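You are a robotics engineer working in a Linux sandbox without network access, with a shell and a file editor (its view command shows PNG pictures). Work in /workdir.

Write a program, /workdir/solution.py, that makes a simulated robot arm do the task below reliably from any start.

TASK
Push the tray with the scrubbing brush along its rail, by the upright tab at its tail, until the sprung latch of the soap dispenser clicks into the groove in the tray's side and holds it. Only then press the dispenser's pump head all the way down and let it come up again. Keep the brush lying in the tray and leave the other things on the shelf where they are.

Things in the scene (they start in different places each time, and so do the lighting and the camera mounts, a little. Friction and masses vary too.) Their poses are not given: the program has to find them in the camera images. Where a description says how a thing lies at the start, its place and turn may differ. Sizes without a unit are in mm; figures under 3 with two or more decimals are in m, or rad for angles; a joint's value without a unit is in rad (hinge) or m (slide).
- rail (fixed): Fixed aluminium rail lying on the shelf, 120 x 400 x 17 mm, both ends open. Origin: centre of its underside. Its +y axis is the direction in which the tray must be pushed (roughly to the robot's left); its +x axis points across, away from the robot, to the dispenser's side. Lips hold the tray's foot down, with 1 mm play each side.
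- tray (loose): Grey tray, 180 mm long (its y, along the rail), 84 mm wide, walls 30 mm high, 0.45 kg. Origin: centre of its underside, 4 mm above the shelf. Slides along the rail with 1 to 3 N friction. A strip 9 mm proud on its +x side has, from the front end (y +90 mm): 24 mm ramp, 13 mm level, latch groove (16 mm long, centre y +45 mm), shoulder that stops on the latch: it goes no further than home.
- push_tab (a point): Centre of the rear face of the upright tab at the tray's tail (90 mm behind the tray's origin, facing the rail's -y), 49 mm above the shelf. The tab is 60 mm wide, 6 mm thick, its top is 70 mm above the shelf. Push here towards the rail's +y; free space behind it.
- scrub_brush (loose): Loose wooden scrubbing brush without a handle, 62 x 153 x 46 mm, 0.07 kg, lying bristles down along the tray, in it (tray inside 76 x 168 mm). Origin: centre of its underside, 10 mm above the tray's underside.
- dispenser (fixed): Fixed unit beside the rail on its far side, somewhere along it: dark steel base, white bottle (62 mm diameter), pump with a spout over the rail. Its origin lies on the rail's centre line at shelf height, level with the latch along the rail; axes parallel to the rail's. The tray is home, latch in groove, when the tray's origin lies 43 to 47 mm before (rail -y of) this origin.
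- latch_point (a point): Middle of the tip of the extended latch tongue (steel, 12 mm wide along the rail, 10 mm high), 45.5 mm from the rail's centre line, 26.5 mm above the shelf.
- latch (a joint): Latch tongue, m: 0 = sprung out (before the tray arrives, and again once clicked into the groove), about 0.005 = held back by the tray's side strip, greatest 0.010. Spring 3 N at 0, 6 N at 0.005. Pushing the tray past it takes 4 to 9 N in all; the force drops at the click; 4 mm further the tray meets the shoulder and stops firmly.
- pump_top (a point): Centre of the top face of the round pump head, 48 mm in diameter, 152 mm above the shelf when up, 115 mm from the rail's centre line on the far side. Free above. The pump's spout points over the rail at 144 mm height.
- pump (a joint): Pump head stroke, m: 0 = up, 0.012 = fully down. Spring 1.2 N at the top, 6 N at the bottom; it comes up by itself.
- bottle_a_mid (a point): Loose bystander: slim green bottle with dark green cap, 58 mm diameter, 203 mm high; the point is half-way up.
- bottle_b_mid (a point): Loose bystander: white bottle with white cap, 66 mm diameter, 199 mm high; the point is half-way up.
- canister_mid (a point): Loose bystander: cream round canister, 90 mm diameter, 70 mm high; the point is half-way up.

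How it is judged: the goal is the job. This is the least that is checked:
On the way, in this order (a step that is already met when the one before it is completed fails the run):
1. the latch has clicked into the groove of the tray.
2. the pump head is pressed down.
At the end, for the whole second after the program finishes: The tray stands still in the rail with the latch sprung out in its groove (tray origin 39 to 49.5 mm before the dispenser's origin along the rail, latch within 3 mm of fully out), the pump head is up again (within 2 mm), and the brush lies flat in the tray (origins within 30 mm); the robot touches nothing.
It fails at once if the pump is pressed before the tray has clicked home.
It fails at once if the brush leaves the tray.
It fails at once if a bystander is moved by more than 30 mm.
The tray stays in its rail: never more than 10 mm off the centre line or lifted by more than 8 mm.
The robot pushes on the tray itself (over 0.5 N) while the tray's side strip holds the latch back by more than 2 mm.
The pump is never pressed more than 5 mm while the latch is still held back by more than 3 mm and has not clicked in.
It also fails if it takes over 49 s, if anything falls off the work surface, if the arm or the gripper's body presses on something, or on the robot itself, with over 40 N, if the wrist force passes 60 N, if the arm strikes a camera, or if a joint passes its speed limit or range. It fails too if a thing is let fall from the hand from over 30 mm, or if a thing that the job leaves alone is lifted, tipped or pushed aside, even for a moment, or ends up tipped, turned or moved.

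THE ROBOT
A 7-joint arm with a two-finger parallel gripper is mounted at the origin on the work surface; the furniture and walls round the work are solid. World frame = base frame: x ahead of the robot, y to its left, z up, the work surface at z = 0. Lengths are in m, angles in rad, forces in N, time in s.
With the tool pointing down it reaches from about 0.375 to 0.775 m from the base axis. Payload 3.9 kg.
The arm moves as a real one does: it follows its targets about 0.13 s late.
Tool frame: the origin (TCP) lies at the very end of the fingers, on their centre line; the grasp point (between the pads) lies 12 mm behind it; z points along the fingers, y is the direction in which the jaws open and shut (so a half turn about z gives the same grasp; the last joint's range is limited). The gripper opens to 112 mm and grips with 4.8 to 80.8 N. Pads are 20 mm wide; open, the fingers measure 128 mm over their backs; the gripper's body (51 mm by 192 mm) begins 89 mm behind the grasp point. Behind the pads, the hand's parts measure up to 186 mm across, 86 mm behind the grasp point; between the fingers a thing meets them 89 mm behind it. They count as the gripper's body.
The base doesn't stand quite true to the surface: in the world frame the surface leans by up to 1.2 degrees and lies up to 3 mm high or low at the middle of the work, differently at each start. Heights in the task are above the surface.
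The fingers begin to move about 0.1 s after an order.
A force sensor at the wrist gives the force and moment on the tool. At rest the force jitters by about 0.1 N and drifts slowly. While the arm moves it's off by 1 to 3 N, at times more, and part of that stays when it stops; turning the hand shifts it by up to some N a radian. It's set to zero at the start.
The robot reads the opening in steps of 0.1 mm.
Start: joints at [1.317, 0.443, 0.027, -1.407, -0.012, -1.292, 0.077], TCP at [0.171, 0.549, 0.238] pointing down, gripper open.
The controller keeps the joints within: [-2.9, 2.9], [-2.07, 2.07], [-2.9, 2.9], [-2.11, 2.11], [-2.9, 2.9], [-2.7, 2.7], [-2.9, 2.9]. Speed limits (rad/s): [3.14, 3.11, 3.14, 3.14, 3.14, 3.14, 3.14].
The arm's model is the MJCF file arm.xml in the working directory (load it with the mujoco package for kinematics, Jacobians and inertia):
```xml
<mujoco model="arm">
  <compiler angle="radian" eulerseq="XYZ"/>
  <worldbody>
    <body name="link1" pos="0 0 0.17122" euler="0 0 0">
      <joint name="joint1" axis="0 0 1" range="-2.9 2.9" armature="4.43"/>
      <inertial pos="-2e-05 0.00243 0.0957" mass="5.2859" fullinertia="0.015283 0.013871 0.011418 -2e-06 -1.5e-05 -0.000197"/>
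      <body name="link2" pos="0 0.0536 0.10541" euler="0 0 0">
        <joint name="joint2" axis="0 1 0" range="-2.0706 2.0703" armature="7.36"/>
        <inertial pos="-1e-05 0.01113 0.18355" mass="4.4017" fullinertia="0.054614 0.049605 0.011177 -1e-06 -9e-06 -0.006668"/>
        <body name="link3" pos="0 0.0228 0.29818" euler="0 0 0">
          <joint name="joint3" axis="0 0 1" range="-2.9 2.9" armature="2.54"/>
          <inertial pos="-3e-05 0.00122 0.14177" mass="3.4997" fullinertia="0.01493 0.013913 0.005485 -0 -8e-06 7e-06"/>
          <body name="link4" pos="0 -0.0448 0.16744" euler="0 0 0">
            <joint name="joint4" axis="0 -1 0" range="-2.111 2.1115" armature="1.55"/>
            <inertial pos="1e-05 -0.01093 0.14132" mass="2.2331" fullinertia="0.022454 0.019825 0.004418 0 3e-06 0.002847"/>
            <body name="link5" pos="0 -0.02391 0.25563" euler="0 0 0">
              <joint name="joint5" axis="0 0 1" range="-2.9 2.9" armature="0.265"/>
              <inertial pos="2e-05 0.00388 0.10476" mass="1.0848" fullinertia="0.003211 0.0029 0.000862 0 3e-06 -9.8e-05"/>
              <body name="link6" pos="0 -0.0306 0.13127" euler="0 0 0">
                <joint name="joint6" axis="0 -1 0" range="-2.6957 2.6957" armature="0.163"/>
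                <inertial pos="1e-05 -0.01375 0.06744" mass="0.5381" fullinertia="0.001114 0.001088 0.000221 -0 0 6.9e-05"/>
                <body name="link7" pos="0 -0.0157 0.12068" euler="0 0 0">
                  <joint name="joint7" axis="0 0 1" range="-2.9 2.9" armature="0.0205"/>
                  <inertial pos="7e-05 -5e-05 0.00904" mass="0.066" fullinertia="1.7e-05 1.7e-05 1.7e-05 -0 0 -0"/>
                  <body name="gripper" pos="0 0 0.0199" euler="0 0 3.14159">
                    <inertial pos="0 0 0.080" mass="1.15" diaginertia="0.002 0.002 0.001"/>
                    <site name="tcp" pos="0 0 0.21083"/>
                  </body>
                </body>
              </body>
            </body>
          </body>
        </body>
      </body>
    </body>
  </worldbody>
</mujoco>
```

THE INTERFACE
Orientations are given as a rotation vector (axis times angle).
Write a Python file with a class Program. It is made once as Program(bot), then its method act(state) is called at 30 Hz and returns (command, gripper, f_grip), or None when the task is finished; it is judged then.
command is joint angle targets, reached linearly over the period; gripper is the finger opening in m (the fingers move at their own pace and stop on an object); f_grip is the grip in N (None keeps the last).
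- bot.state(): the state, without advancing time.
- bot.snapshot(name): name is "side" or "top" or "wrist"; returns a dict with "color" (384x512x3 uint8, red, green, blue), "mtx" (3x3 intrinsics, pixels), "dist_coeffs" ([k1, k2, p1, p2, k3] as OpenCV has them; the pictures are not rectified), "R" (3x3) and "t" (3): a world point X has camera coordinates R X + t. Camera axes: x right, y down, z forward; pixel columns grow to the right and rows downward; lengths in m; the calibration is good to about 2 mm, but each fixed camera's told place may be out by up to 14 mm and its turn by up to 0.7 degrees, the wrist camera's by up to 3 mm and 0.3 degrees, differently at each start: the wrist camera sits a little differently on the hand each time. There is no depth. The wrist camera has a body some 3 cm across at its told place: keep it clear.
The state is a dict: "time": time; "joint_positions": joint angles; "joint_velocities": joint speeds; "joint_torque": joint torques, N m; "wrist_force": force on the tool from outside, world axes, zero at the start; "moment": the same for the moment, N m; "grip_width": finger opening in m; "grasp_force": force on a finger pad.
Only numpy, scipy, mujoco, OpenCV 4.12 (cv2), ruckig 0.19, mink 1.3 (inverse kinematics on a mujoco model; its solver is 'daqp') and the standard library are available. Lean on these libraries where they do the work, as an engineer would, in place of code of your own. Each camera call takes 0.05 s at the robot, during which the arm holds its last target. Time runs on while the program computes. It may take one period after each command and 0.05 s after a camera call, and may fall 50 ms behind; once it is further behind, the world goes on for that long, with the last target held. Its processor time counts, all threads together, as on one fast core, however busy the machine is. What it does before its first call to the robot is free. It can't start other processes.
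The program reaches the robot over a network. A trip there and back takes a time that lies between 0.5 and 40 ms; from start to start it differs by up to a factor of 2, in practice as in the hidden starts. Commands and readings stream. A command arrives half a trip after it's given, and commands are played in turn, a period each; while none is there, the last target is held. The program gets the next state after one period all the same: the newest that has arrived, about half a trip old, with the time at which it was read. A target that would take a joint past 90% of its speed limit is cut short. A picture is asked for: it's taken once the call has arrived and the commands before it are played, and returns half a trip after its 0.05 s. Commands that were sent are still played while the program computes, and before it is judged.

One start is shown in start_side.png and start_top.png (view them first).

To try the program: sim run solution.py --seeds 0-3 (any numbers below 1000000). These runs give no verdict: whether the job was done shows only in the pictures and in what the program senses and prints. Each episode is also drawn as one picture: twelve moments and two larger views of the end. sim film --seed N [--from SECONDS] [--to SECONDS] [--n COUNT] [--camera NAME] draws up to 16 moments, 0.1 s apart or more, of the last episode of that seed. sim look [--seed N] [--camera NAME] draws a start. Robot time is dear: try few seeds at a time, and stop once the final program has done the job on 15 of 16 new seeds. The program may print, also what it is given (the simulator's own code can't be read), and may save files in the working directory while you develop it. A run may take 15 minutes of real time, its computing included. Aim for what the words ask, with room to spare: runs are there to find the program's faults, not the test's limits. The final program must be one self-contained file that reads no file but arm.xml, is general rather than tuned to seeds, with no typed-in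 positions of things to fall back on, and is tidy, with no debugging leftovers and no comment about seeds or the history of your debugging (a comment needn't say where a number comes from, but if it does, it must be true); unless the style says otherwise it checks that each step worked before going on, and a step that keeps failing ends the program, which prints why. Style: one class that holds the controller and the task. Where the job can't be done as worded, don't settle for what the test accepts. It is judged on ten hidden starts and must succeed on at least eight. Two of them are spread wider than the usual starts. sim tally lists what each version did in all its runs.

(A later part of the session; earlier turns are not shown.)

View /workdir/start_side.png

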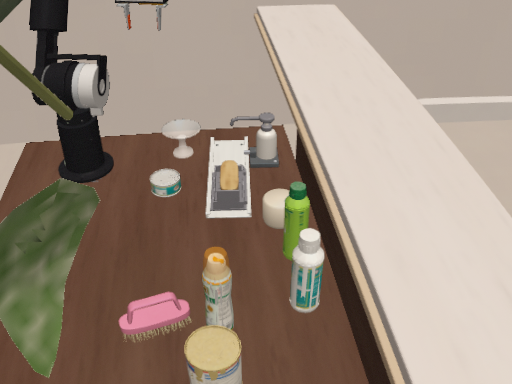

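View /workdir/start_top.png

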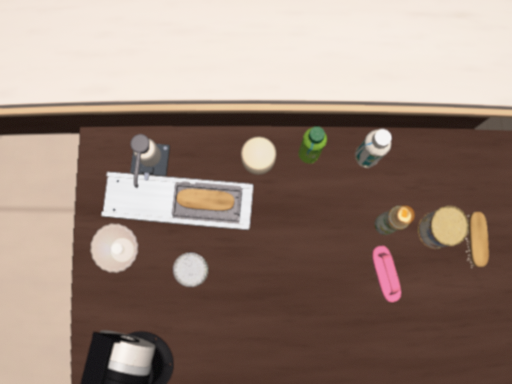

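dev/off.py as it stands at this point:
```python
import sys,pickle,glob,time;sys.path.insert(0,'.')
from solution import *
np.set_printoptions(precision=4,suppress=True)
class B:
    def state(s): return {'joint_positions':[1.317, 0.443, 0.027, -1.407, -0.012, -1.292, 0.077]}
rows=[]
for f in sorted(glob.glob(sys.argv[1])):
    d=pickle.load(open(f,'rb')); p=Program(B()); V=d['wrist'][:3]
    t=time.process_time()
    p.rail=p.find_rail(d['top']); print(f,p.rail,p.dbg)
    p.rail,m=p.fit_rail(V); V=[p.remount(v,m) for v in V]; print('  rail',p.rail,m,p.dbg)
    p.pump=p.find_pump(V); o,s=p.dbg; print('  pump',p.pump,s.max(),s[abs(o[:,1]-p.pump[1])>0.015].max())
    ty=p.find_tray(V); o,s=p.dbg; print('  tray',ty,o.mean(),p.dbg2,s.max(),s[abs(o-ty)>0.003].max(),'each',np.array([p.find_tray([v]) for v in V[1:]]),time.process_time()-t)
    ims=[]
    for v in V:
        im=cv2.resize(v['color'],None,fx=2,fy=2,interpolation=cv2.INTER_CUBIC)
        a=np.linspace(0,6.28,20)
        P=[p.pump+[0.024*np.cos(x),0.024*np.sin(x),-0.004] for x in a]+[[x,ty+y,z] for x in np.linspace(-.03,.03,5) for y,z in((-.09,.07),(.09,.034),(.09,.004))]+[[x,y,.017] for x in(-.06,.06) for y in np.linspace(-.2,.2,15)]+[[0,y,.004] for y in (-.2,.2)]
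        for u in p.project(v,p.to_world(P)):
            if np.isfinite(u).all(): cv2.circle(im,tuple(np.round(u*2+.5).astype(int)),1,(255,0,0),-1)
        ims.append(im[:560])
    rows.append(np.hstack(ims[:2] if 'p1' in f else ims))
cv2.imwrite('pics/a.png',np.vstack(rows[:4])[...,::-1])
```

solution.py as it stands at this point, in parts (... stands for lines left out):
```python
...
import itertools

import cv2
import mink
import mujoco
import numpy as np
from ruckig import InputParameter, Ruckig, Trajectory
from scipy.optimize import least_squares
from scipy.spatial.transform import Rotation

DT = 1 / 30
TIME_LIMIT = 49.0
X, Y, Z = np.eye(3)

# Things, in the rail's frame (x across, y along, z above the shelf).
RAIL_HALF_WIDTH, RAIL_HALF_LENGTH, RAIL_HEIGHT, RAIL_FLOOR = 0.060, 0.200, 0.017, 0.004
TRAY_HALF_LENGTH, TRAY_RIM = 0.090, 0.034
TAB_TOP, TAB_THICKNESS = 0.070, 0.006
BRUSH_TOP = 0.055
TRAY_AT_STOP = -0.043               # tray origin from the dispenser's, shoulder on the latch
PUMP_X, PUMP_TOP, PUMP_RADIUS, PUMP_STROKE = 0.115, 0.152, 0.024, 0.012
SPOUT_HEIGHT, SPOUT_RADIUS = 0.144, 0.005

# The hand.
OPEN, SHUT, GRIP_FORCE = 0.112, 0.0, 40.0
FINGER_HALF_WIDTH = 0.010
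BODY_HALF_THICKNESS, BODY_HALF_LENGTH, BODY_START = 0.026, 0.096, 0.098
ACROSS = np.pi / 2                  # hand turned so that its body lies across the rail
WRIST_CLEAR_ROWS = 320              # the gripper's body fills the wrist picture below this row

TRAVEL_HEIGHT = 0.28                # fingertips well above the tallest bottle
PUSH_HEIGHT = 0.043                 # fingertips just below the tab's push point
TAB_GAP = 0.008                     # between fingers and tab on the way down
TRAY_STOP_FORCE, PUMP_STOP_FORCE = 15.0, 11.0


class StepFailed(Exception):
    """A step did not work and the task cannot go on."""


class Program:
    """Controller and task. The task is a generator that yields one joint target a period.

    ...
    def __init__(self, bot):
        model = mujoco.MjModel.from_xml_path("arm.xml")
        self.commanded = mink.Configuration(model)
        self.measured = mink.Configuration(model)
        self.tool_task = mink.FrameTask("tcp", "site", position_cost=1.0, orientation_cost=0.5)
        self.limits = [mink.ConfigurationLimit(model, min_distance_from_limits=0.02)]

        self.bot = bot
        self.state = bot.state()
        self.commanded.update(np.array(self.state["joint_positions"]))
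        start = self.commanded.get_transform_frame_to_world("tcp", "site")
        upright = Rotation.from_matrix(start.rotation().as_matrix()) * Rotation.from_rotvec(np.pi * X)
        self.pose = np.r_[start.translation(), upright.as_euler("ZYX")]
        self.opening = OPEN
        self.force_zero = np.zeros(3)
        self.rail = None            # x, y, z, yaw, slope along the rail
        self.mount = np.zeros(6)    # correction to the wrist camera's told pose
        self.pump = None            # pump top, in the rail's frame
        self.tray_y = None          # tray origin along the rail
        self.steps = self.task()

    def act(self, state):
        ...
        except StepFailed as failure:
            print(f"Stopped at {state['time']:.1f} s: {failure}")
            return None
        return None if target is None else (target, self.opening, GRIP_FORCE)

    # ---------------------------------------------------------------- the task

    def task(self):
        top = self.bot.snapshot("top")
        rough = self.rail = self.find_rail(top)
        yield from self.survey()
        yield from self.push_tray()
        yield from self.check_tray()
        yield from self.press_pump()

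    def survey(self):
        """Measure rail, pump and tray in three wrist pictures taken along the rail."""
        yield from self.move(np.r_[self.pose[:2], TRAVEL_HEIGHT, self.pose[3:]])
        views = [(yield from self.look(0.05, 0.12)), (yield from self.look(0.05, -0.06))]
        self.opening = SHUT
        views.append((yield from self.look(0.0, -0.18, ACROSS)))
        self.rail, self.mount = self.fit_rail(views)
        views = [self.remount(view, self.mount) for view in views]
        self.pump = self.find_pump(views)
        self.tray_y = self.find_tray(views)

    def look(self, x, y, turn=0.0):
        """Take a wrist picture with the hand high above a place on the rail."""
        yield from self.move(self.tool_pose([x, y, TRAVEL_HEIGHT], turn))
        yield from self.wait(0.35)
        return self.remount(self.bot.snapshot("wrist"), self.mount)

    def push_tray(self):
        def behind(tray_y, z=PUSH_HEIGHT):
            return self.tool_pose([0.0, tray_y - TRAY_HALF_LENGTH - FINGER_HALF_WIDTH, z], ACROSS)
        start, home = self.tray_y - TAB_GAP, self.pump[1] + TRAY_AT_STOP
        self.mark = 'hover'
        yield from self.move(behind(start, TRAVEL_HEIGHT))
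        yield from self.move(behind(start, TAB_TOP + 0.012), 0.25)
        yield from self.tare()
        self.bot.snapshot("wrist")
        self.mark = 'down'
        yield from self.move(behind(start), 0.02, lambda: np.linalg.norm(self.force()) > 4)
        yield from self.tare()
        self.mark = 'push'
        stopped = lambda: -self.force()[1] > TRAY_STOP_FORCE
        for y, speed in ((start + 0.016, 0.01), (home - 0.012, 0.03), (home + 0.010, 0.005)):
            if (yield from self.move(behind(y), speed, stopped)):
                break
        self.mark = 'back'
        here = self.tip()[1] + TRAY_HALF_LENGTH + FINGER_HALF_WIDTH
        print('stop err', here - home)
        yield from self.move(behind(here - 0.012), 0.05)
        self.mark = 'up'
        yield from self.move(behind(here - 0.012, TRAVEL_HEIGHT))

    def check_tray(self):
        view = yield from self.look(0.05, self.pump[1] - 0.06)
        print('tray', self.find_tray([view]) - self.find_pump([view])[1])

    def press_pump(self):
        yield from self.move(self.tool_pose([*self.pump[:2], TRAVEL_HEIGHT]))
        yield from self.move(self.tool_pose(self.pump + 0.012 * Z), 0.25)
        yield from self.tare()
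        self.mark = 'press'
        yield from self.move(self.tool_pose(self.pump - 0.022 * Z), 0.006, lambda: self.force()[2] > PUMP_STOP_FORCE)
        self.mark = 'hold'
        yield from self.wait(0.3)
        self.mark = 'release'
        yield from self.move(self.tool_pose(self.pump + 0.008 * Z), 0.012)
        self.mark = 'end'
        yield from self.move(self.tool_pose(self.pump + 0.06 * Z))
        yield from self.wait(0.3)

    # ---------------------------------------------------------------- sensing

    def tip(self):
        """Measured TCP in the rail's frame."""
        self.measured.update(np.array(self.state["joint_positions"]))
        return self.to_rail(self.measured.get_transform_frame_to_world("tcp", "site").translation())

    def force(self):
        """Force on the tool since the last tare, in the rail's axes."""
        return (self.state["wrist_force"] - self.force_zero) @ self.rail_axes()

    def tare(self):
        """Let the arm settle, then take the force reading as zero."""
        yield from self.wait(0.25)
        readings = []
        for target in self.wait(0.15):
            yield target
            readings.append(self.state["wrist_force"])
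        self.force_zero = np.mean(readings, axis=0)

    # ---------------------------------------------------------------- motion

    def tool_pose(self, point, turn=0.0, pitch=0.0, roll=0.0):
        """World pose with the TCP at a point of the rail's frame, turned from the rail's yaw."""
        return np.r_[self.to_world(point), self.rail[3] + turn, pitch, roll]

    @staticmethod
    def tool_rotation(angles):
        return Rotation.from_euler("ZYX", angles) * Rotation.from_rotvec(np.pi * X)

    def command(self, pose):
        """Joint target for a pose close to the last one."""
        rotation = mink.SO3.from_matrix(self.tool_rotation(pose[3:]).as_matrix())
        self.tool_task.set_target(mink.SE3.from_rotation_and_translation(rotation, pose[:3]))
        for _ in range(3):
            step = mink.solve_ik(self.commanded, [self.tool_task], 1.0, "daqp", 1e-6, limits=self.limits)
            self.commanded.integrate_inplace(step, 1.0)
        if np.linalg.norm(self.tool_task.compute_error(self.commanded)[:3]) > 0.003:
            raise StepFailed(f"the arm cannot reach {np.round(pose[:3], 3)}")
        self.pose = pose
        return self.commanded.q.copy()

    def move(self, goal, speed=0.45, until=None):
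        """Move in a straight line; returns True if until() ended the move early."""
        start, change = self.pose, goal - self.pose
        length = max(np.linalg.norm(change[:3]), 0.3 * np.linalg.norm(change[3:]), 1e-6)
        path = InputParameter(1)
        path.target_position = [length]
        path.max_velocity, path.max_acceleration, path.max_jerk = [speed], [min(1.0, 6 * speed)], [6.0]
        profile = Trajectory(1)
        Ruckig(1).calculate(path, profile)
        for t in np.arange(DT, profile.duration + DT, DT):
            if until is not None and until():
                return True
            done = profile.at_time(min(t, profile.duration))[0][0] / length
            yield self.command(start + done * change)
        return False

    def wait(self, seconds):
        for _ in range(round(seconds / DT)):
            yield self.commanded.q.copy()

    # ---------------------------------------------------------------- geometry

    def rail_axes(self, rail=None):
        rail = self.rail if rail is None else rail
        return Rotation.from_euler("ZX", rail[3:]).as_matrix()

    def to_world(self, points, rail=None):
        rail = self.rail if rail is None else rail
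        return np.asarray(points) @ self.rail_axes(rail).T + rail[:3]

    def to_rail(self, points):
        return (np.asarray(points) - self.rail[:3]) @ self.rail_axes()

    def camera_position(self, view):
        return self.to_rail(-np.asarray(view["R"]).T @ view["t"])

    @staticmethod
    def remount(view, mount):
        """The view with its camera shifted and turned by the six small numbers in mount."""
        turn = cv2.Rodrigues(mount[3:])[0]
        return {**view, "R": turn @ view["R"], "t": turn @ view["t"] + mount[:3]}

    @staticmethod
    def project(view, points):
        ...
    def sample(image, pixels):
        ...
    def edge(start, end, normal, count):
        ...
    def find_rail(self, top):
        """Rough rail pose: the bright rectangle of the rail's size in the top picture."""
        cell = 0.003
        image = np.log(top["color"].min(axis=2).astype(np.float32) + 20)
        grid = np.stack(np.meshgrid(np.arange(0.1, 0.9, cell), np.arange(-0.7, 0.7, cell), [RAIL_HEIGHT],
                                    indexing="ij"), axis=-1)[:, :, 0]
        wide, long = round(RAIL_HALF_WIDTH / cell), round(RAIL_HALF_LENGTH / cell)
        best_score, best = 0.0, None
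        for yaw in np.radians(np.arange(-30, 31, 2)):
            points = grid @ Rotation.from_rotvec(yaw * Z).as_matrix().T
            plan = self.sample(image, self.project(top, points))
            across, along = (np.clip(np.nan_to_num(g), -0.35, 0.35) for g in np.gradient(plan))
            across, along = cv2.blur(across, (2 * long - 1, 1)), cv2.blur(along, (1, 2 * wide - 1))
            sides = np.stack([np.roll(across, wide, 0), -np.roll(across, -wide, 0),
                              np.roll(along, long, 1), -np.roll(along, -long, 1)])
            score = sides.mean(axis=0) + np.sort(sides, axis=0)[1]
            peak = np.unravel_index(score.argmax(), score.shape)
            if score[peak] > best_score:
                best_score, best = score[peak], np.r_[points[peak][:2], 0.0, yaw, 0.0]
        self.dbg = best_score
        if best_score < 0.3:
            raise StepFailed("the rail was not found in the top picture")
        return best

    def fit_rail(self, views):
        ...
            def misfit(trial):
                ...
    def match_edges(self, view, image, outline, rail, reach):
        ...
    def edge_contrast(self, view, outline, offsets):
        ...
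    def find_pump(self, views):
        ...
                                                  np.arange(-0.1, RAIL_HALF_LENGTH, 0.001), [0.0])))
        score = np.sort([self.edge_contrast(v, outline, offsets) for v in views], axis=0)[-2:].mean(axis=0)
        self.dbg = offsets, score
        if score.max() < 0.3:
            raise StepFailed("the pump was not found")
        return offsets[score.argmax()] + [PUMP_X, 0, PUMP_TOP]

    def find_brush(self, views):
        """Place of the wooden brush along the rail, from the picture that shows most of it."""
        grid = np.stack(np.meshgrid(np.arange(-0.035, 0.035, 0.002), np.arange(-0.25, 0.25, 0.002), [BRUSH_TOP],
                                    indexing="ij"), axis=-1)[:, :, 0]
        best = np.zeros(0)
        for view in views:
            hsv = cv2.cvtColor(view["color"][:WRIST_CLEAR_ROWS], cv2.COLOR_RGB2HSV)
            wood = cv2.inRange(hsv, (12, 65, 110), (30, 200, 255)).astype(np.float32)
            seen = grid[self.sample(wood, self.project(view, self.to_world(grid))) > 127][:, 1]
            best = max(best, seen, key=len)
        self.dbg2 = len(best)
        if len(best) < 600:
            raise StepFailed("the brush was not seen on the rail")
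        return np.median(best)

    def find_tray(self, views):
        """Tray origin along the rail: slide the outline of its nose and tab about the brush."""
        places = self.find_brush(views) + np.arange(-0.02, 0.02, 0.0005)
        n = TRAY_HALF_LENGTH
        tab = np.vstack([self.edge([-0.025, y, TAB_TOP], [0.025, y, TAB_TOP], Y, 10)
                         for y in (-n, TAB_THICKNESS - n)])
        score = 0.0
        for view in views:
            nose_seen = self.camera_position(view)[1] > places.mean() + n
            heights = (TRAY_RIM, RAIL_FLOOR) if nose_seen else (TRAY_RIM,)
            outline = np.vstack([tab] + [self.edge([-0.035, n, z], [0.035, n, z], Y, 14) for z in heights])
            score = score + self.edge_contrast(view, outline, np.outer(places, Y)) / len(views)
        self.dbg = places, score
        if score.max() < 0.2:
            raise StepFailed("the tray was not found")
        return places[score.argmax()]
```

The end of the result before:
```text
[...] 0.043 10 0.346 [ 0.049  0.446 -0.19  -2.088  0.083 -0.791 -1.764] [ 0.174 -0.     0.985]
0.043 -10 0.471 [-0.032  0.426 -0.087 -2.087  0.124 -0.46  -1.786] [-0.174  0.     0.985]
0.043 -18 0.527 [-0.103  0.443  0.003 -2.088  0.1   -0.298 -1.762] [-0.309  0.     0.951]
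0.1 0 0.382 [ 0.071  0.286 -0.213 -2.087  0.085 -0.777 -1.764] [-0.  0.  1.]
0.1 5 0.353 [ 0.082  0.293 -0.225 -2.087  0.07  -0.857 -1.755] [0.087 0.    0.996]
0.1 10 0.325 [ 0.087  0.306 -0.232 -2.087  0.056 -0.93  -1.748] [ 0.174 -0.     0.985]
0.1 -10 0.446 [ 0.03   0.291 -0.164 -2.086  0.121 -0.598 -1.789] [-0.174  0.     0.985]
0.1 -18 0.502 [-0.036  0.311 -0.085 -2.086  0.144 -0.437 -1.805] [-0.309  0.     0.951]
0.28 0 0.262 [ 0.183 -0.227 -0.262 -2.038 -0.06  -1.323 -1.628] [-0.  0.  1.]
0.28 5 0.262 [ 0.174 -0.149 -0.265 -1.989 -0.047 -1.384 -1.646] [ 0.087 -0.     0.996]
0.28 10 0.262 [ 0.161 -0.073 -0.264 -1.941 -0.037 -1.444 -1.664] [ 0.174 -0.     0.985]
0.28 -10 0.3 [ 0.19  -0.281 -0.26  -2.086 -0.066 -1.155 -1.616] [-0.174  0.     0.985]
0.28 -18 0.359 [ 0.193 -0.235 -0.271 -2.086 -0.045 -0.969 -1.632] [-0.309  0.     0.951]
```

```bash
cd /workdir; python - <<'E'
s=open('solution.py').read()
a=s.index('# The hand.'); b=s.index('class StepFailed')
s=s[:a]+'''CANISTER_RADIUS, CANISTER_HEIGHT = 0.045, 0.070
BOTTLE_HEIGHT, BOTTLE_SHOULDER = 0.205, 0.140

# The arm and the hand.
SHOULDER = np.array([0.0, 0.0, 0.277])
WRIST_TO_TCP = 0.351
WRIST_MIN_REACH = 0.432             # from the shoulder; any closer and the elbow nears its limit
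OPEN, SHUT, GRIP_FORCE = 0.112, 0.0, 40.0
FINGER_HALF_WIDTH = 0.011
HAND_BOXES = [                      # centre and half sizes in the tool frame: shut fingers, body
    ([0.0, 0.0, -0.049], [FINGER_HALF_WIDTH, 0.016, 0.049]),
    ([0.0, 0.0, -0.178], [0.026, 0.096, 0.080])]
ACROSS = np.pi / 2                  # hand turned so that its body lies across the rail
WRIST_CLEAR_ROWS = 300              # the gripper's body fills the wrist picture below this row

TRAVEL_HEIGHT = 0.28                # fingertips well above the tallest bottle
PUSH_HEIGHT = 0.043                 # fingertips just below the tab's push point
TAB_GAP = 0.008                     # between fingers and tab on the way down
GOOD_CLEARANCE = 0.025              # between hand and bystanders; the hand leans if it has less
BUMP_FORCE, JAM_FORCE, TRAY_STOP_FORCE, PUMP_STOP_FORCE = 5.0, 25.0, 15.0, 12.0


'''+s[b:]
s=s.replace("SPOUT_HEIGHT, SPOUT_RADIUS = 0.144, 0.005\n\n","SPOUT_HEIGHT, SPOUT_RADIUS = 0.144, 0.005\n")
s=s.replace("TRAY_HALF_LENGTH, TRAY_RIM = 0.090, 0.034","TRAY_HALF_LENGTH, TRAY_WALL, TRAY_FLOOR, TRAY_RIM = 0.090, 0.006, 0.014, 0.034")
s=s.replace("BRUSH_TOP = 0.055","BRUSH_LENGTH, BRUSH_TOP = 0.153, 0.055")
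s=s.replace("        self.steps = self.task()","        self.lean = (0.0, 0.0)      # the hand's pitch and roll for the push\n        self.steps = self.task()")
a=s.index('    def task(self)'); b=s.index('    # ---------------------------------------------------------------- sensing')
s=s[:a]+'''    def task(self):
        obstacles = yield from self.survey()
        self.lean, clearance = self.choose_lean(obstacles)
        yield from self.reach_behind_tab(clearance)
        yield from self.push_tray_home()
        yield from self.confirm_tray_home()
        yield from self.press_pump()
        print("Done: the tray is latched and the pump was pressed.")

    def survey(self):
        """Measure rail, pump and tray; returns points on the things that stand round the tray."""
        top = self.bot.snapshot("top")
        rough = self.rail = self.find_rail(top)
        yield from self.move(np.r_[self.pose[:2], TRAVEL_HEIGHT, self.pose[3:]])
        views = [(yield from self.look(0.05, 0.12)), (yield from self.look(0.05, -0.06))]
        self.opening = SHUT
        views.append((yield from self.look(0.0, -0.18, ACROSS)))
        self.rail, self.mount = self.fit_rail(views)
        views = [self.remount(view, self.mount) for view in views]
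        self.pump = self.find_pump(views)
        self.tray_y = self.find_tray(views)
        return self.find_obstacles(self.align_to_rail(top, rough), views)

    def look(self, x, y, turn=0.0):
        """Take a wrist picture with the hand high above a place on the rail."""
        yield from self.move(self.tool_pose([x, y, TRAVEL_HEIGHT], turn))
        yield from self.wait(0.35)
        return self.remount(self.bot.snapshot("wrist"), self.mount)

    def choose_lean(self, obstacles):
        """The least lean of the hand that is within reach and keeps it clear of the bystanders."""
        start, home = self.tray_y - TAB_GAP, self.pump[1] + TRAY_AT_STOP
        path = ([(start, z) for z in np.linspace(BOTTLE_HEIGHT, PUSH_HEIGHT, 10)]
                + [(y, PUSH_HEIGHT) for y in np.linspace(start, home + 0.01, 8)])
        options = []
        for lean in itertools.product(np.radians([0, 6, 12]), np.radians([0, 5, -5, 10, -10, -15])):
            poses = np.array([self.push_pose(y, z, lean) for y, z in path])
            axes = self.tool_rotation(poses[0, 3:]).as_matrix()
            wrists = poses[:, :3] - WRIST_TO_TCP * axes[:, 2]
            if np.linalg.norm(wrists - SHOULDER, axis=1).min() < WRIST_MIN_REACH:
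                continue
            local = (obstacles[:, None] - poses[:, :3]) @ axes
            clearance = min(np.linalg.norm(np.maximum(np.abs(local - centre) - half, 0), axis=2).min(initial=1.0)
                            for centre, half in HAND_BOXES)
            options.append((min(clearance, GOOD_CLEARANCE) - 0.01 * np.hypot(*lean), lean, clearance))
        if not options:
            raise StepFailed("the tray's path is out of the arm's reach")
        _, lean, clearance = max(options)
        if clearance < 0.002:
            raise StepFailed("a bystander leaves the hand no room behind the tab")
        return lean, clearance

    def push_pose(self, tray_y, z=PUSH_HEIGHT, lean=None):
        """Pose in which the fingers, when down, touch the tab of a tray at tray_y."""
        pitch, roll = self.lean if lean is None else lean
        behind = TRAY_HALF_LENGTH + FINGER_HALF_WIDTH + (TAB_TOP - PUSH_HEIGHT) * np.tan(pitch)
        return self.tool_pose([0.0, tray_y - behind, z], ACROSS, pitch, roll)

    def pushed_to(self):
        """Where the tray is if the fingers are touching its tab."""
        return self.tip()[1] - self.to_rail(self.push_pose(0.0)[:3])[1]

    def reach_behind_tab(self, clearance):
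        """Lower the fingers behind the tab; after a bump, try once more a little further back."""
        start = self.tray_y - TAB_GAP
        yield from self.move(self.push_pose(start, TRAVEL_HEIGHT))
        for y in (start, start - min(0.006, clearance / 2)):
            yield from self.move(self.push_pose(y, TAB_TOP + 0.012), 0.25)
            yield from self.tare()
            if not (yield from self.move(self.push_pose(y), 0.02, lambda: np.linalg.norm(self.force()) > BUMP_FORCE)):
                return
            yield from self.move(self.pose + np.r_[0.02 * Z, 0, 0, 0])
        raise StepFailed("the fingers keep bumping into something behind the tab")

    def push_tray_home(self):
        """Push the tray past the latch's click onto its shoulder, then back away from it."""
        home = self.pump[1] + TRAY_AT_STOP
        legs = [(self.tray_y + 0.005, 0.010, JAM_FORCE),    # meet the tab
                (home - 0.046, 0.035, JAM_FORCE),           # slide up to the latch
                (home - 0.014, 0.015, JAM_FORCE),           # ride over the ramp
                (home + 0.010, 0.005, TRAY_STOP_FORCE)]     # click, then the shoulder
        for _ in range(2):
            yield from self.tare()
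            trace, stopped = [], False
            for y, speed, limit in legs:
                def resisted():
                    trace.append((self.pushed_to(), -self.force()[1]))
                    return trace[-1][1] > limit

                if not stopped and y > self.pushed_to():
                    stopped = yield from self.move(self.push_pose(y), speed, resisted)
            end = self.pushed_to()
            yield from self.move(self.push_pose(end - TAB_GAP), 0.05)
            if not stopped:
                raise StepFailed("the tray did not meet its stop at the latch")
            drop = self.force_between(trace, end - 0.011, end - 0.007) - self.force_between(trace, end - 0.0045, end - 0.002)
            self.dbg = dict(drop=drop, end=end - home)
            if abs(end - home) < (0.009 if drop > 0.6 else 0.003):
                yield from self.move(self.push_pose(end - TAB_GAP, TRAVEL_HEIGHT))
                return
            if self.state["time"] > TIME_LIMIT - 22:
                break
        raise StepFailed(f"the tray stops {1000 * (home - end):.0f} mm short of home")

    def confirm_tray_home(self):
        """Check by camera that the tray, with the brush in it, has stayed home after the push."""
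        view = yield from self.look(0.05, self.pump[1] - 0.04)
        off = self.find_tray([view]) - self.find_pump([view])[1] - TRAY_AT_STOP
        self.dbg["seen"] = off
        if abs(off) > 0.008:
            raise StepFailed(f"the tray is seen {1000 * off:.0f} mm from home, so the pump is left alone")

    def press_pump(self):
        """Press the head onto its end stop, then feel it follow the fingers up again."""
        above = self.tool_pose(self.pump + 0.012 * Z)
        yield from self.move(self.tool_pose(self.pump + 0.05 * Z))
        yield from self.move(above, 0.1)
        for _ in range(2):
            yield from self.tare()
            stopped = yield from self.move(self.tool_pose(self.pump - (PUMP_STROKE + 0.01) * Z), 0.006,
                                           lambda: self.force()[2] > PUMP_STOP_FORCE)
            yield from self.wait(0.3)
            bottom, trace = self.tip()[2], []
            top = bottom + PUMP_STROKE
            for target in self.move(self.tool_pose([*self.pump[:2], top + 0.012]), 0.012):
                yield target
                trace.append((self.tip()[2], self.force()[2]))
            spring = self.force_between(trace, top - 0.003, top - 0.001) - self.force_between(trace, top + 0.003, top + 0.008)
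            self.dbg.update(spring=spring, top=top - PUMP_TOP)
            if stopped and spring > 0.6:
                yield from self.move(self.tool_pose(self.pump + 0.06 * Z))
                yield from self.wait(0.3)
                return
            if self.state["time"] > TIME_LIMIT - 9:
                break
        raise StepFailed("the pump's full stroke and return were not felt")

'''+s[b:]
s=s.replace('''        self.force_zero = np.mean(readings, axis=0)
''','''        self.force_zero = np.mean(readings, axis=0)

    @staticmethod
    def force_between(trace, low, high):
        """Median force of the (place, force) readings within a stretch; NaN if there are none."""
        forces = [force for place, force in trace if low <= place <= high]
        return np.median(forces) if forces else np.nan
''')
s=s.replace('''    @staticmethod
    def project(''','''    def align_to_rail(self, top, rough):
        """The top view moved so that the rail it showed at the rough pose lies on the measured one."""
        turn = self.rail_axes(rough) @ self.rail_axes().T
        shift = rough[:3] - turn @ self.rail[:3]
        return {**top, "R": top["R"] @ turn, "t": top["R"] @ shift + top["t"]}

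    @staticmethod
    def plane(xs, ys, z):
        """Level grid of points, indexed [x, y]."""
        return np.stack(np.meshgrid(xs, ys, [z], indexing="ij"), axis=-1)[:, :, 0]

    @staticmethod
    def project(''')
s=s.replace('''np.stack(np.meshgrid(np.arange(0.1, 0.9, cell), np.arange(-0.7, 0.7, cell), [RAIL_HEIGHT],
                                    indexing="ij"), axis=-1)[:, :, 0]''','self.plane(np.arange(0.1, 0.9, cell), np.arange(-0.7, 0.7, cell), RAIL_HEIGHT)')
a=s.index('    def find_brush')
s=s[:a]+'''    def find_brush(self, views):
        """Place of the wooden brush along the rail, from the picture that shows most of it."""
        cell = 0.002
        ys = np.arange(-0.22, 0.22, cell)
        grid = self.to_world(self.plane(np.arange(-0.034, 0.035, cell), ys, BRUSH_TOP))
        cover = []
        for view in views:
            hsv = cv2.cvtColor(view["color"][:WRIST_CLEAR_ROWS], cv2.COLOR_RGB2HSV)
            wood = cv2.inRange(hsv, (12, 55, 130), (32, 200, 255)).astype(np.float32)
            rows = np.mean(self.sample(wood, self.project(view, grid)) > 127, axis=0)
            cover.append(uniform_filter1d(rows, round(BRUSH_LENGTH / cell), mode="constant"))
        cover = np.max(cover, axis=0)
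        self.dbg2 = cover.max()
        if cover.max() < 0.25:
            raise StepFailed("the brush was not seen on the rail")
        return ys[cover.argmax()]

    def find_tray(self, views):
        """Tray origin along the rail: slide the outline of its nose and tab about the brush."""
        places = self.find_brush(views) + np.arange(-0.02, 0.02, 0.0005)
        n = TRAY_HALF_LENGTH
        tops = [(-n, TAB_TOP), (TAB_THICKNESS - n, TAB_TOP), (n, TRAY_RIM), (n - TRAY_WALL, TRAY_RIM)]
        score = 0.0
        for view in views:
            from_ahead = self.camera_position(view)[1] > places.mean() + n
            foot = (n, RAIL_FLOOR) if from_ahead else (n - TRAY_WALL, TRAY_FLOOR)
            outline = np.vstack([self.edge([-0.027, y, z], [0.027, y, z], Y, 12) for y, z in tops + [foot]])
            score = score + self.edge_contrast(view, outline, np.outer(places, Y)) / len(views)
        self.dbg3 = places, score
        if score.max() < 0.2:
            raise StepFailed("the tray was not found")
        return places[score.argmax()]

    def find_obstacles(self, top, views):
        """World points on whatever stands beside or behind the tray's path.

        A place is taken if no picture shows bare shelf through the column above it. The
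        canister is told from the tall bottles by its width in the top picture.
        """
        cell = 0.003
        tab_y = self.tray_y - TRAY_HALF_LENGTH
        ground = self.plane(np.arange(-0.18, 0.18, cell), np.arange(tab_y - 0.16, self.pump[1] - 0.06, cell), 0.0)
        on_rail = ((np.abs(ground[..., 0]) < RAIL_HALF_WIDTH + 0.006)
                   & (ground[..., 1] > min(tab_y, -RAIL_HALF_LENGTH) - 0.008))

        def covered(view, heights):
            colour = cv2.GaussianBlur(view["color"].astype(np.float32), (0, 0), 0.8) + 1
            tint = colour[..., 1] / colour[..., 0]
            tint = tint if view is top else tint[:WRIST_CLEAR_ROWS]
            shelf = np.nanmedian(self.sample(tint, self.project(view, self.to_world(self.plane(
                [-0.09, -0.08, 0.08], np.linspace(-0.25, 0.2, 60), 0.0)))))
            seen = [self.sample(tint, self.project(view, self.to_world(ground + z * Z))) for z in heights]
            return ~np.any(np.abs(np.array(seen) - shelf) < 0.15, axis=0)

        def disc(radius):
            return cv2.getStructuringElement(cv2.MORPH_ELLIPSE, (2 * round(radius / cell) + 1,) * 2)

        def columns(heights):
            return binary_opening(np.all([covered(v, heights) for v in [top] + views], axis=0) & ~on_rail, disc(0.009))

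        wide = binary_erosion(covered(top, [CANISTER_HEIGHT]), disc(CANISTER_RADIUS - 0.006))
        low = columns(np.linspace(0.01, CANISTER_HEIGHT - 0.01, 3))
        tall = columns(np.linspace(0.01, BOTTLE_SHOULDER, 5)) & ~binary_dilation(wide, disc(CANISTER_RADIUS + 0.003))
        self.dbg4 = low, tall, on_rail
        points = [ground[taken & ~binary_erosion(taken)] + z * Z
                  for taken, heights in ((low, (PUSH_HEIGHT, CANISTER_HEIGHT)),
                                         (tall, np.linspace(0.1, BOTTLE_HEIGHT, 6)))
                  for z in heights]
        return self.to_world(np.vstack(points))
'''
s=s.replace("from scipy.optimize","from scipy.ndimage import binary_dilation, binary_erosion, binary_opening, uniform_filter1d\nfrom scipy.optimize")
open('solution.py','w').write(s)
E
cat > dev/off.py <<'E'
import sys,pickle,glob,time;sys.path.insert(0,'.')
from solution import *
np.set_printoptions(precision=4,suppress=True)
class B:
    def state(s): return {'joint_positions':[1.317, 0.443, 0.027, -1.407, -0.012, -1.292, 0.077]}
rows=[]
for f in sorted(sum([glob.glob(a) for a in sys.argv[1:]],[])):
    d=pickle.load(open(f,'rb')); p=Program(B()); V=d['wrist'][:3]
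    t=time.process_time()
    rough=p.rail=p.find_rail(d['top']); a=p.dbg
    p.rail,m=p.fit_rail(V); V=[p.remount(v,m) for v in V]; print(f,round(a,2),p.rail,p.dbg)
    p.pump=p.find_pump(V); o,s=p.dbg; print('  pump',p.pump,s.max(),s[abs(o[:,1]-p.pump[1])>0.015].max())
    ty=p.tray_y=p.find_tray(V); o,s=p.dbg3; print('  tray',np.array([ty,o.mean(),p.dbg2,s.max(),s[abs(o-ty)>0.003].max()]),'each',np.array([p.find_tray([v]) for v in V[1:]])-ty)
    if len(d['wrist'])>3:
        v=p.remount(d['wrist'][-1],m); y=p.find_tray([v]); o,s=p.dbg3; q=p.find_pump([v]); print('  check',np.array([y-q[1]+.043,q[1]-p.pump[1],s.max(),s[abs(o-y)>0.003].max(),p.dbg[1].max()]))
    top=p.align_to_rail(d['top'],rough); ob=p.find_obstacles(top,V); l,c=p.choose_lean(ob); print('  lean',np.degrees(l),round(c,4),len(ob),time.process_time()-t)
    low,tall,on=p.dbg4
    g=p.plane(np.arange(-0.18,0.18,.003),np.arange(ty-.09-0.16,p.pump[1]-0.06,.003),0.0)
    im=np.nan_to_num(p.sample(top['color'].astype(np.float32),p.project(top,p.to_world(g)))).astype(np.uint8)
    im=cv2.resize(im,None,fx=3,fy=3)
    for k,c in ((low,(0,0,255)),(tall,(255,0,0))):
        cv2.drawContours(im,cv2.findContours(cv2.resize(k.astype(np.uint8),None,fx=3,fy=3,interpolation=0),cv2.RETR_LIST,1)[0],-1,c,1)
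    im=np.ascontiguousarray(im[::-1,::-1]); o=np.zeros((365,480,3),np.uint8); o[:im.shape[0],:im.shape[1]]=im[:,:480]; cv2.putText(o,f[5:],(5,15),0,.5,(255,255,0)); rows.append(o)
while len(rows)%4: rows.append(rows[0]*0)
cv2.imwrite('pics/a.png',np.vstack([np.hstack(rows[i:i+4]) for i in range(0,len(rows),4)])[...,::-1])
E
python dev/off.py 'data/p1_*' 'data/s1_*' 'data/r1_*'
```

View /workdir/pics/a.png

```text
data/p1_4370_487.pkl 0.6 [ 0.4486 -0.063   0.0009  0.1369  0.0072] (np.int64(245), 257)
  pump [0.115 0.055 0.152] 0.50296867 0.2437864
  tray [-0.109  -0.1082  0.6726  0.4661  0.2757] each [0. 0.]
  lean [0. 0.] 0.0234 342 0.704177313
data/p1_4450_242.pkl 0.6 [ 0.4365 -0.0237  0.0062 -0.1424  0.0187] (np.int64(257), 261)
  pump [0.119 0.093 0.152] 0.3654605 0.21447302
  tray [-0.077  -0.0802  0.6564  0.5085  0.3731] each [ 0.     -0.0265]
  lean [0. 0.] 0.03 508 0.7048119149999998
data/p1_4513_303.pkl 0.64 [ 0.4535 -0.0159 -0.0008  0.0259  0.0124] (np.int64(235), 241)
  pump [0.113 0.055 0.152] 0.49603623 0.23052657
Traceback (most recent call last):
  File "/workdir/dev/off.py", line 13, in <module>
    ty=p.tray_y=p.find_tray(V); o,s=p.dbg3; print('  tray',np.array([ty,o.mean(),p.dbg2,s.max(),s[abs(o-ty)>0.003].max()]),'each',np.array([p.find_tray([v]) for v in V[1:]])-ty)
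                                                                                                                                            ~~~~~~~~~~~^^^^^
  File "/workdir/solution.py", line 478, in find_tray
    raise StepFailed("the tray was not found")
solution.StepFailed: the tray was not found
```

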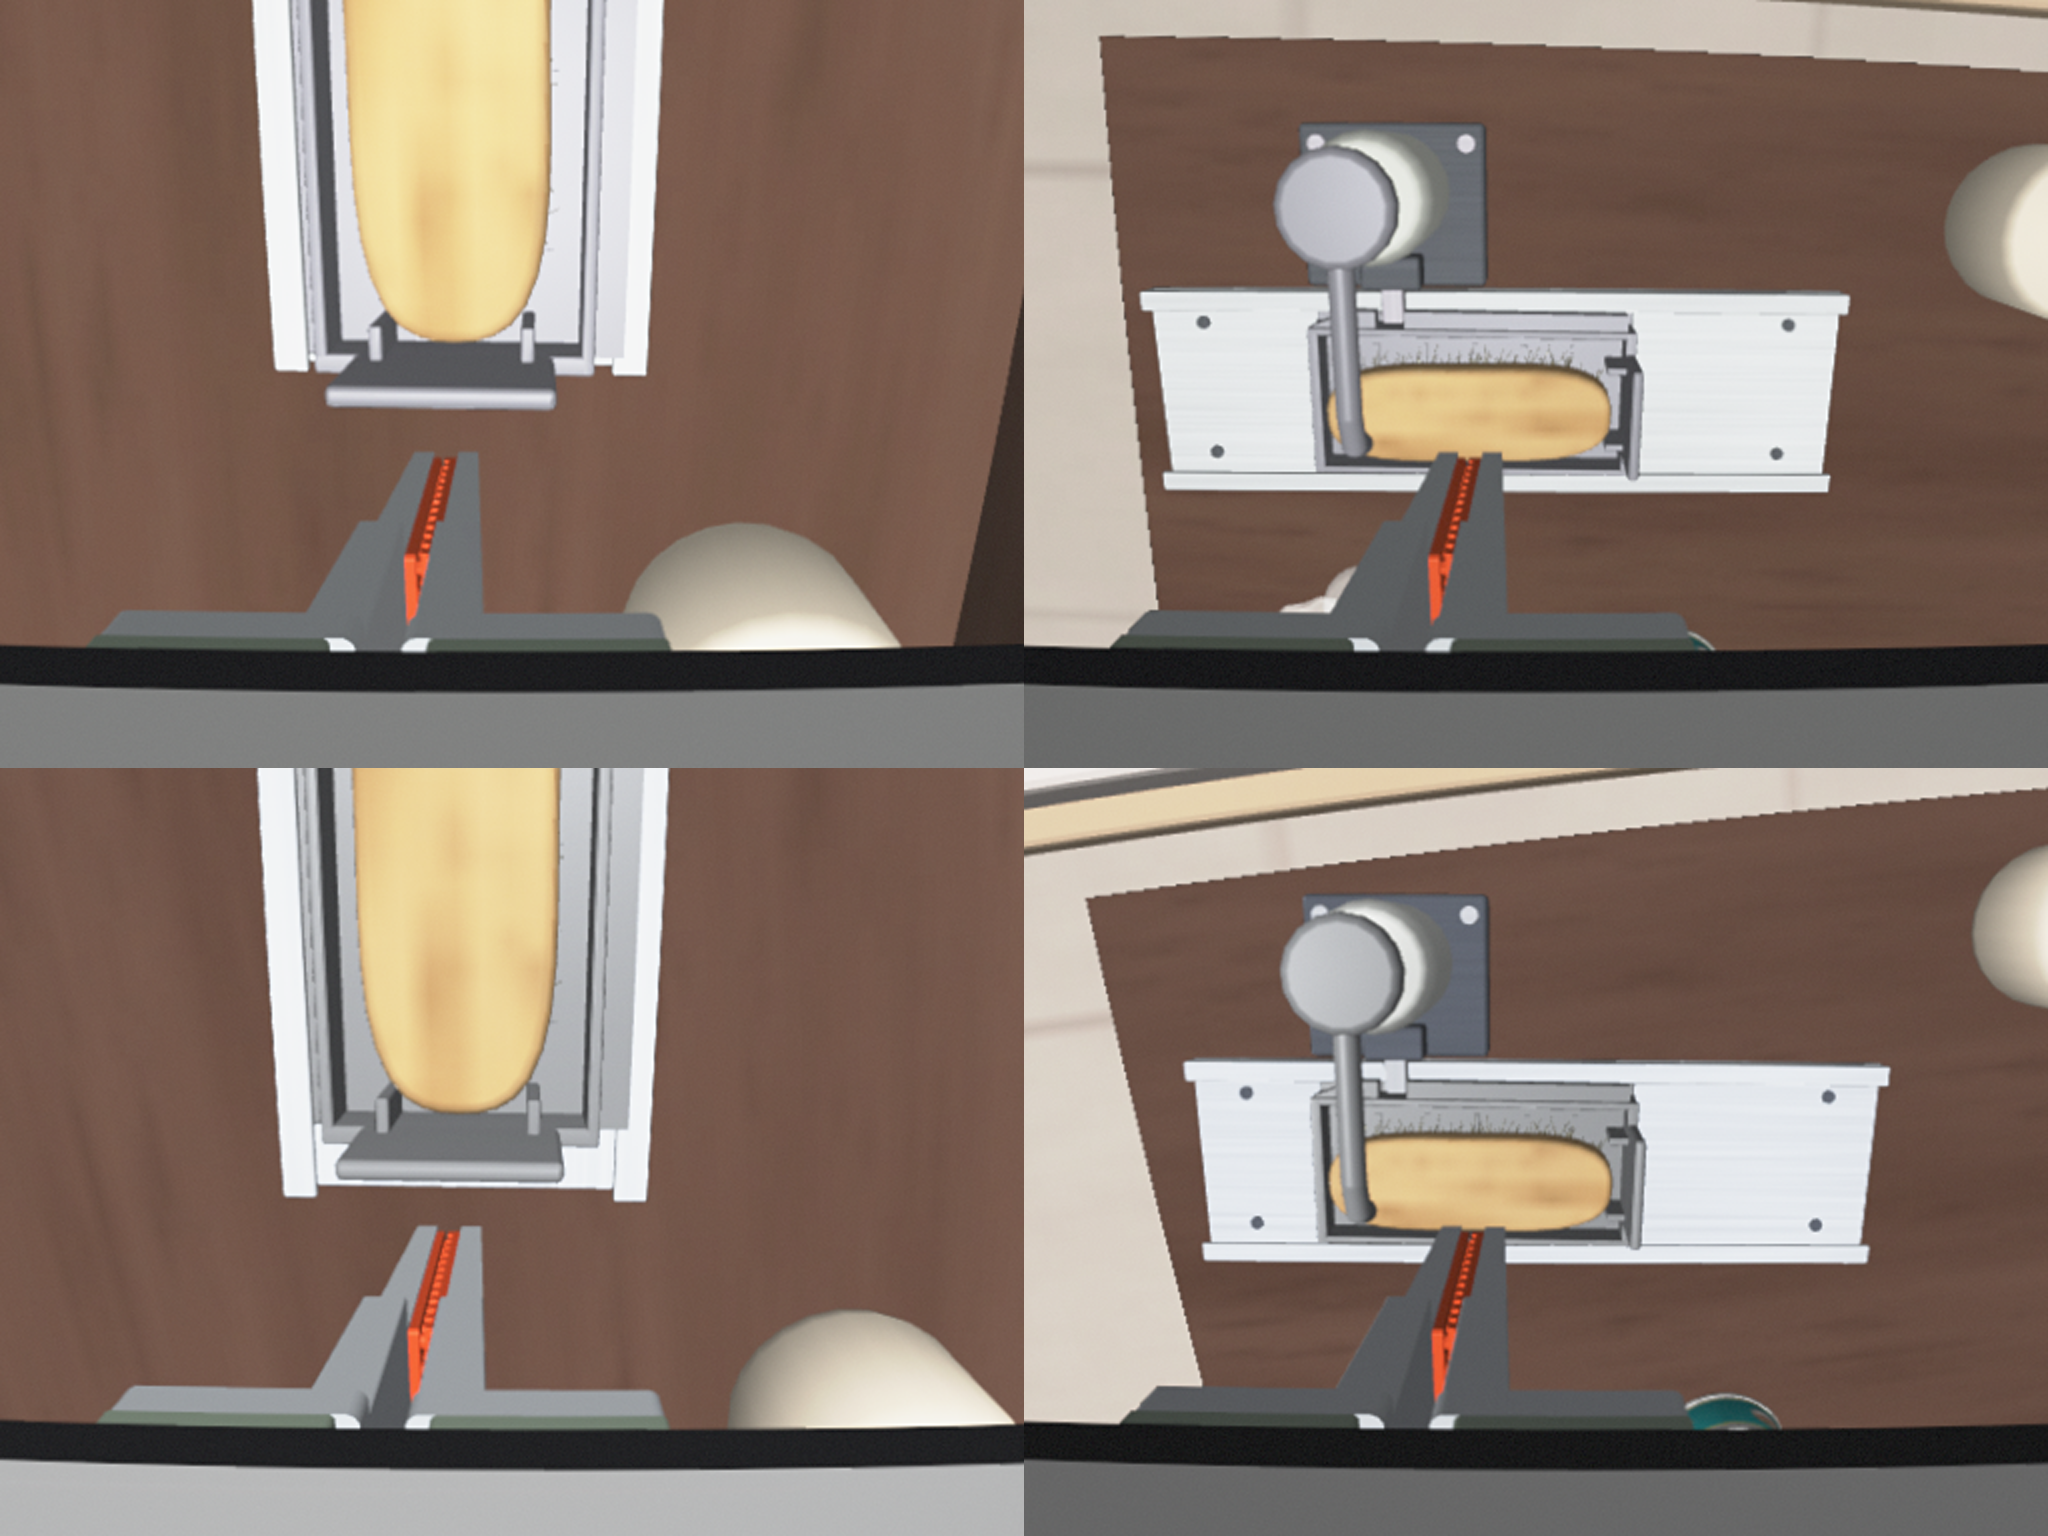

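```bash
cd /workdir; sed -i 's/np.array(\[p.find_tray(\[v\]) for v in V\[1:\]\])/np.array([p.find_tray(w) for w in (V[:2],V[1:2],V[1:])])/' dev/off.py; python dev/off.py 'data/p1_*' 'data/s1_*' 'data/r1_*'
```

View /workdir/pics/a.png

```text
data/p1_4370_487.pkl 0.6 [ 0.4486 -0.063   0.0009  0.1369  0.0072] (np.int64(245), 257)
  pump [0.115 0.055 0.152] 0.50296867 0.2437864
  tray [-0.109  -0.1082  0.6726  0.4661  0.2757] each [0. 0. 0.]
  lean [0. 0.] 0.0234 342 0.7627541979999999
data/p1_4450_242.pkl 0.6 [ 0.4365 -0.0237  0.0062 -0.1424  0.0187] (np.int64(257), 261)
  pump [0.119 0.093 0.152] 0.3654605 0.21447302
  tray [-0.077  -0.0802  0.6564  0.5085  0.3731] each [0. 0. 0.]
  lean [0. 0.] 0.03 508 0.7546806850000003
data/p1_4513_303.pkl 0.64 [ 0.4535 -0.0159 -0.0008  0.0259  0.0124] (np.int64(235), 241)
  pump [0.113 0.055 0.152] 0.49603623 0.23052657
  tray [-0.106  -0.1042  0.656   0.5556  0.4263] each [0.     0.     0.0005]
  lean [0. 0.] 0.07 226 0.7410890889999999
data/p1_4776_288.pkl 0.57 [ 0.4661 -0.0308  0.0023 -0.121   0.0186] (np.int64(260), 265)
  pump [0.113 0.078 0.152] 0.4636532 0.21273808
  tray [-0.087  -0.0862  0.6549  0.4998  0.3673] each [0. 0. 0.]
  lean [0. 0.] 0.066 338 0.7504958940000002
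data/r1_4535_157.pkl 0.64 [ 0.4535 -0.0157 -0.0007  0.0269  0.0105] (np.int64(254), 267)
  pump [0.113 0.054 0.152] 0.5750479 0.24321322
  tray [-0.106  -0.1062  0.6575  0.4517  0.2966] each [-0.0005  0.      0.    ]
  check [0.001  0.     0.6656 0.5502 0.6104]
  lean [0. 0.] 0.07 226 0.7714350019999996
data/r1_4661_306.pkl 0.57 [ 0.4661 -0.0306  0.0024 -0.1201  0.0148] (np.int64(269), 275)
  pump [0.115 0.078 0.152] 0.5914657 0.22519411
  tray [-0.087  -0.0862  0.6568  0.4061  0.2951] each [0. 0. 0.]
  check [ 0.0015 -0.001   0.6631  0.4899  0.6715]
  lean [0. 0.] 0.0809 232 0.7828275869999999
data/s1_4400_2418.pkl 0.62 [ 0.44   -0.2418 -0.0044  0.0628 -0.0131] (np.int64(260), 271)
  pump [0.113 0.073 0.152] 0.558815 0.21994004
  tray [-0.1065 -0.1082  0.6586  0.4818  0.3027] each [-0.0005  0.      0.    ]
  lean [0. 0.] 0.0259 974 0.8074130630000003
data/s1_4695_848.pkl 0.65 [ 0.4695 -0.0848 -0.0036  0.147  -0.0155] (np.int64(254), 261)
  pump [0.115 0.027 0.152] 0.56432676 0.22564885
  tray [-0.1065 -0.1062  0.6628  0.467   0.2673] each [0.     0.0005 0.    ]
  lean [0. 0.] 0.0202 162 0.7688921959999995
data/s1_4823_1967.pkl 0.64 [ 0.4823 -0.1967  0.0013  0.0486 -0.0049] (np.int64(256), 269)
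  pump [0.115 0.029 0.152] 0.600913 0.2235913
  tray [-0.103  -0.1042  0.6722  0.3785  0.2728] each [-0.0005  0.      0.    ]
  lean [12. -5.] 0.0265 646 0.7501838140000006
data/s1_4830_1445.pkl 0.66 [ 0.483  -0.1445 -0.0005  0.077   0.0055] (np.int64(258), 273)
  pump [0.115 0.094 0.152] 0.5020917 0.21314916
  tray [-0.098  -0.1002  0.6526  0.4186  0.2534] each [ 0.     -0.0005  0.    ]
  lean [12.  5.] 0.0205 790 0.7499048009999996
```

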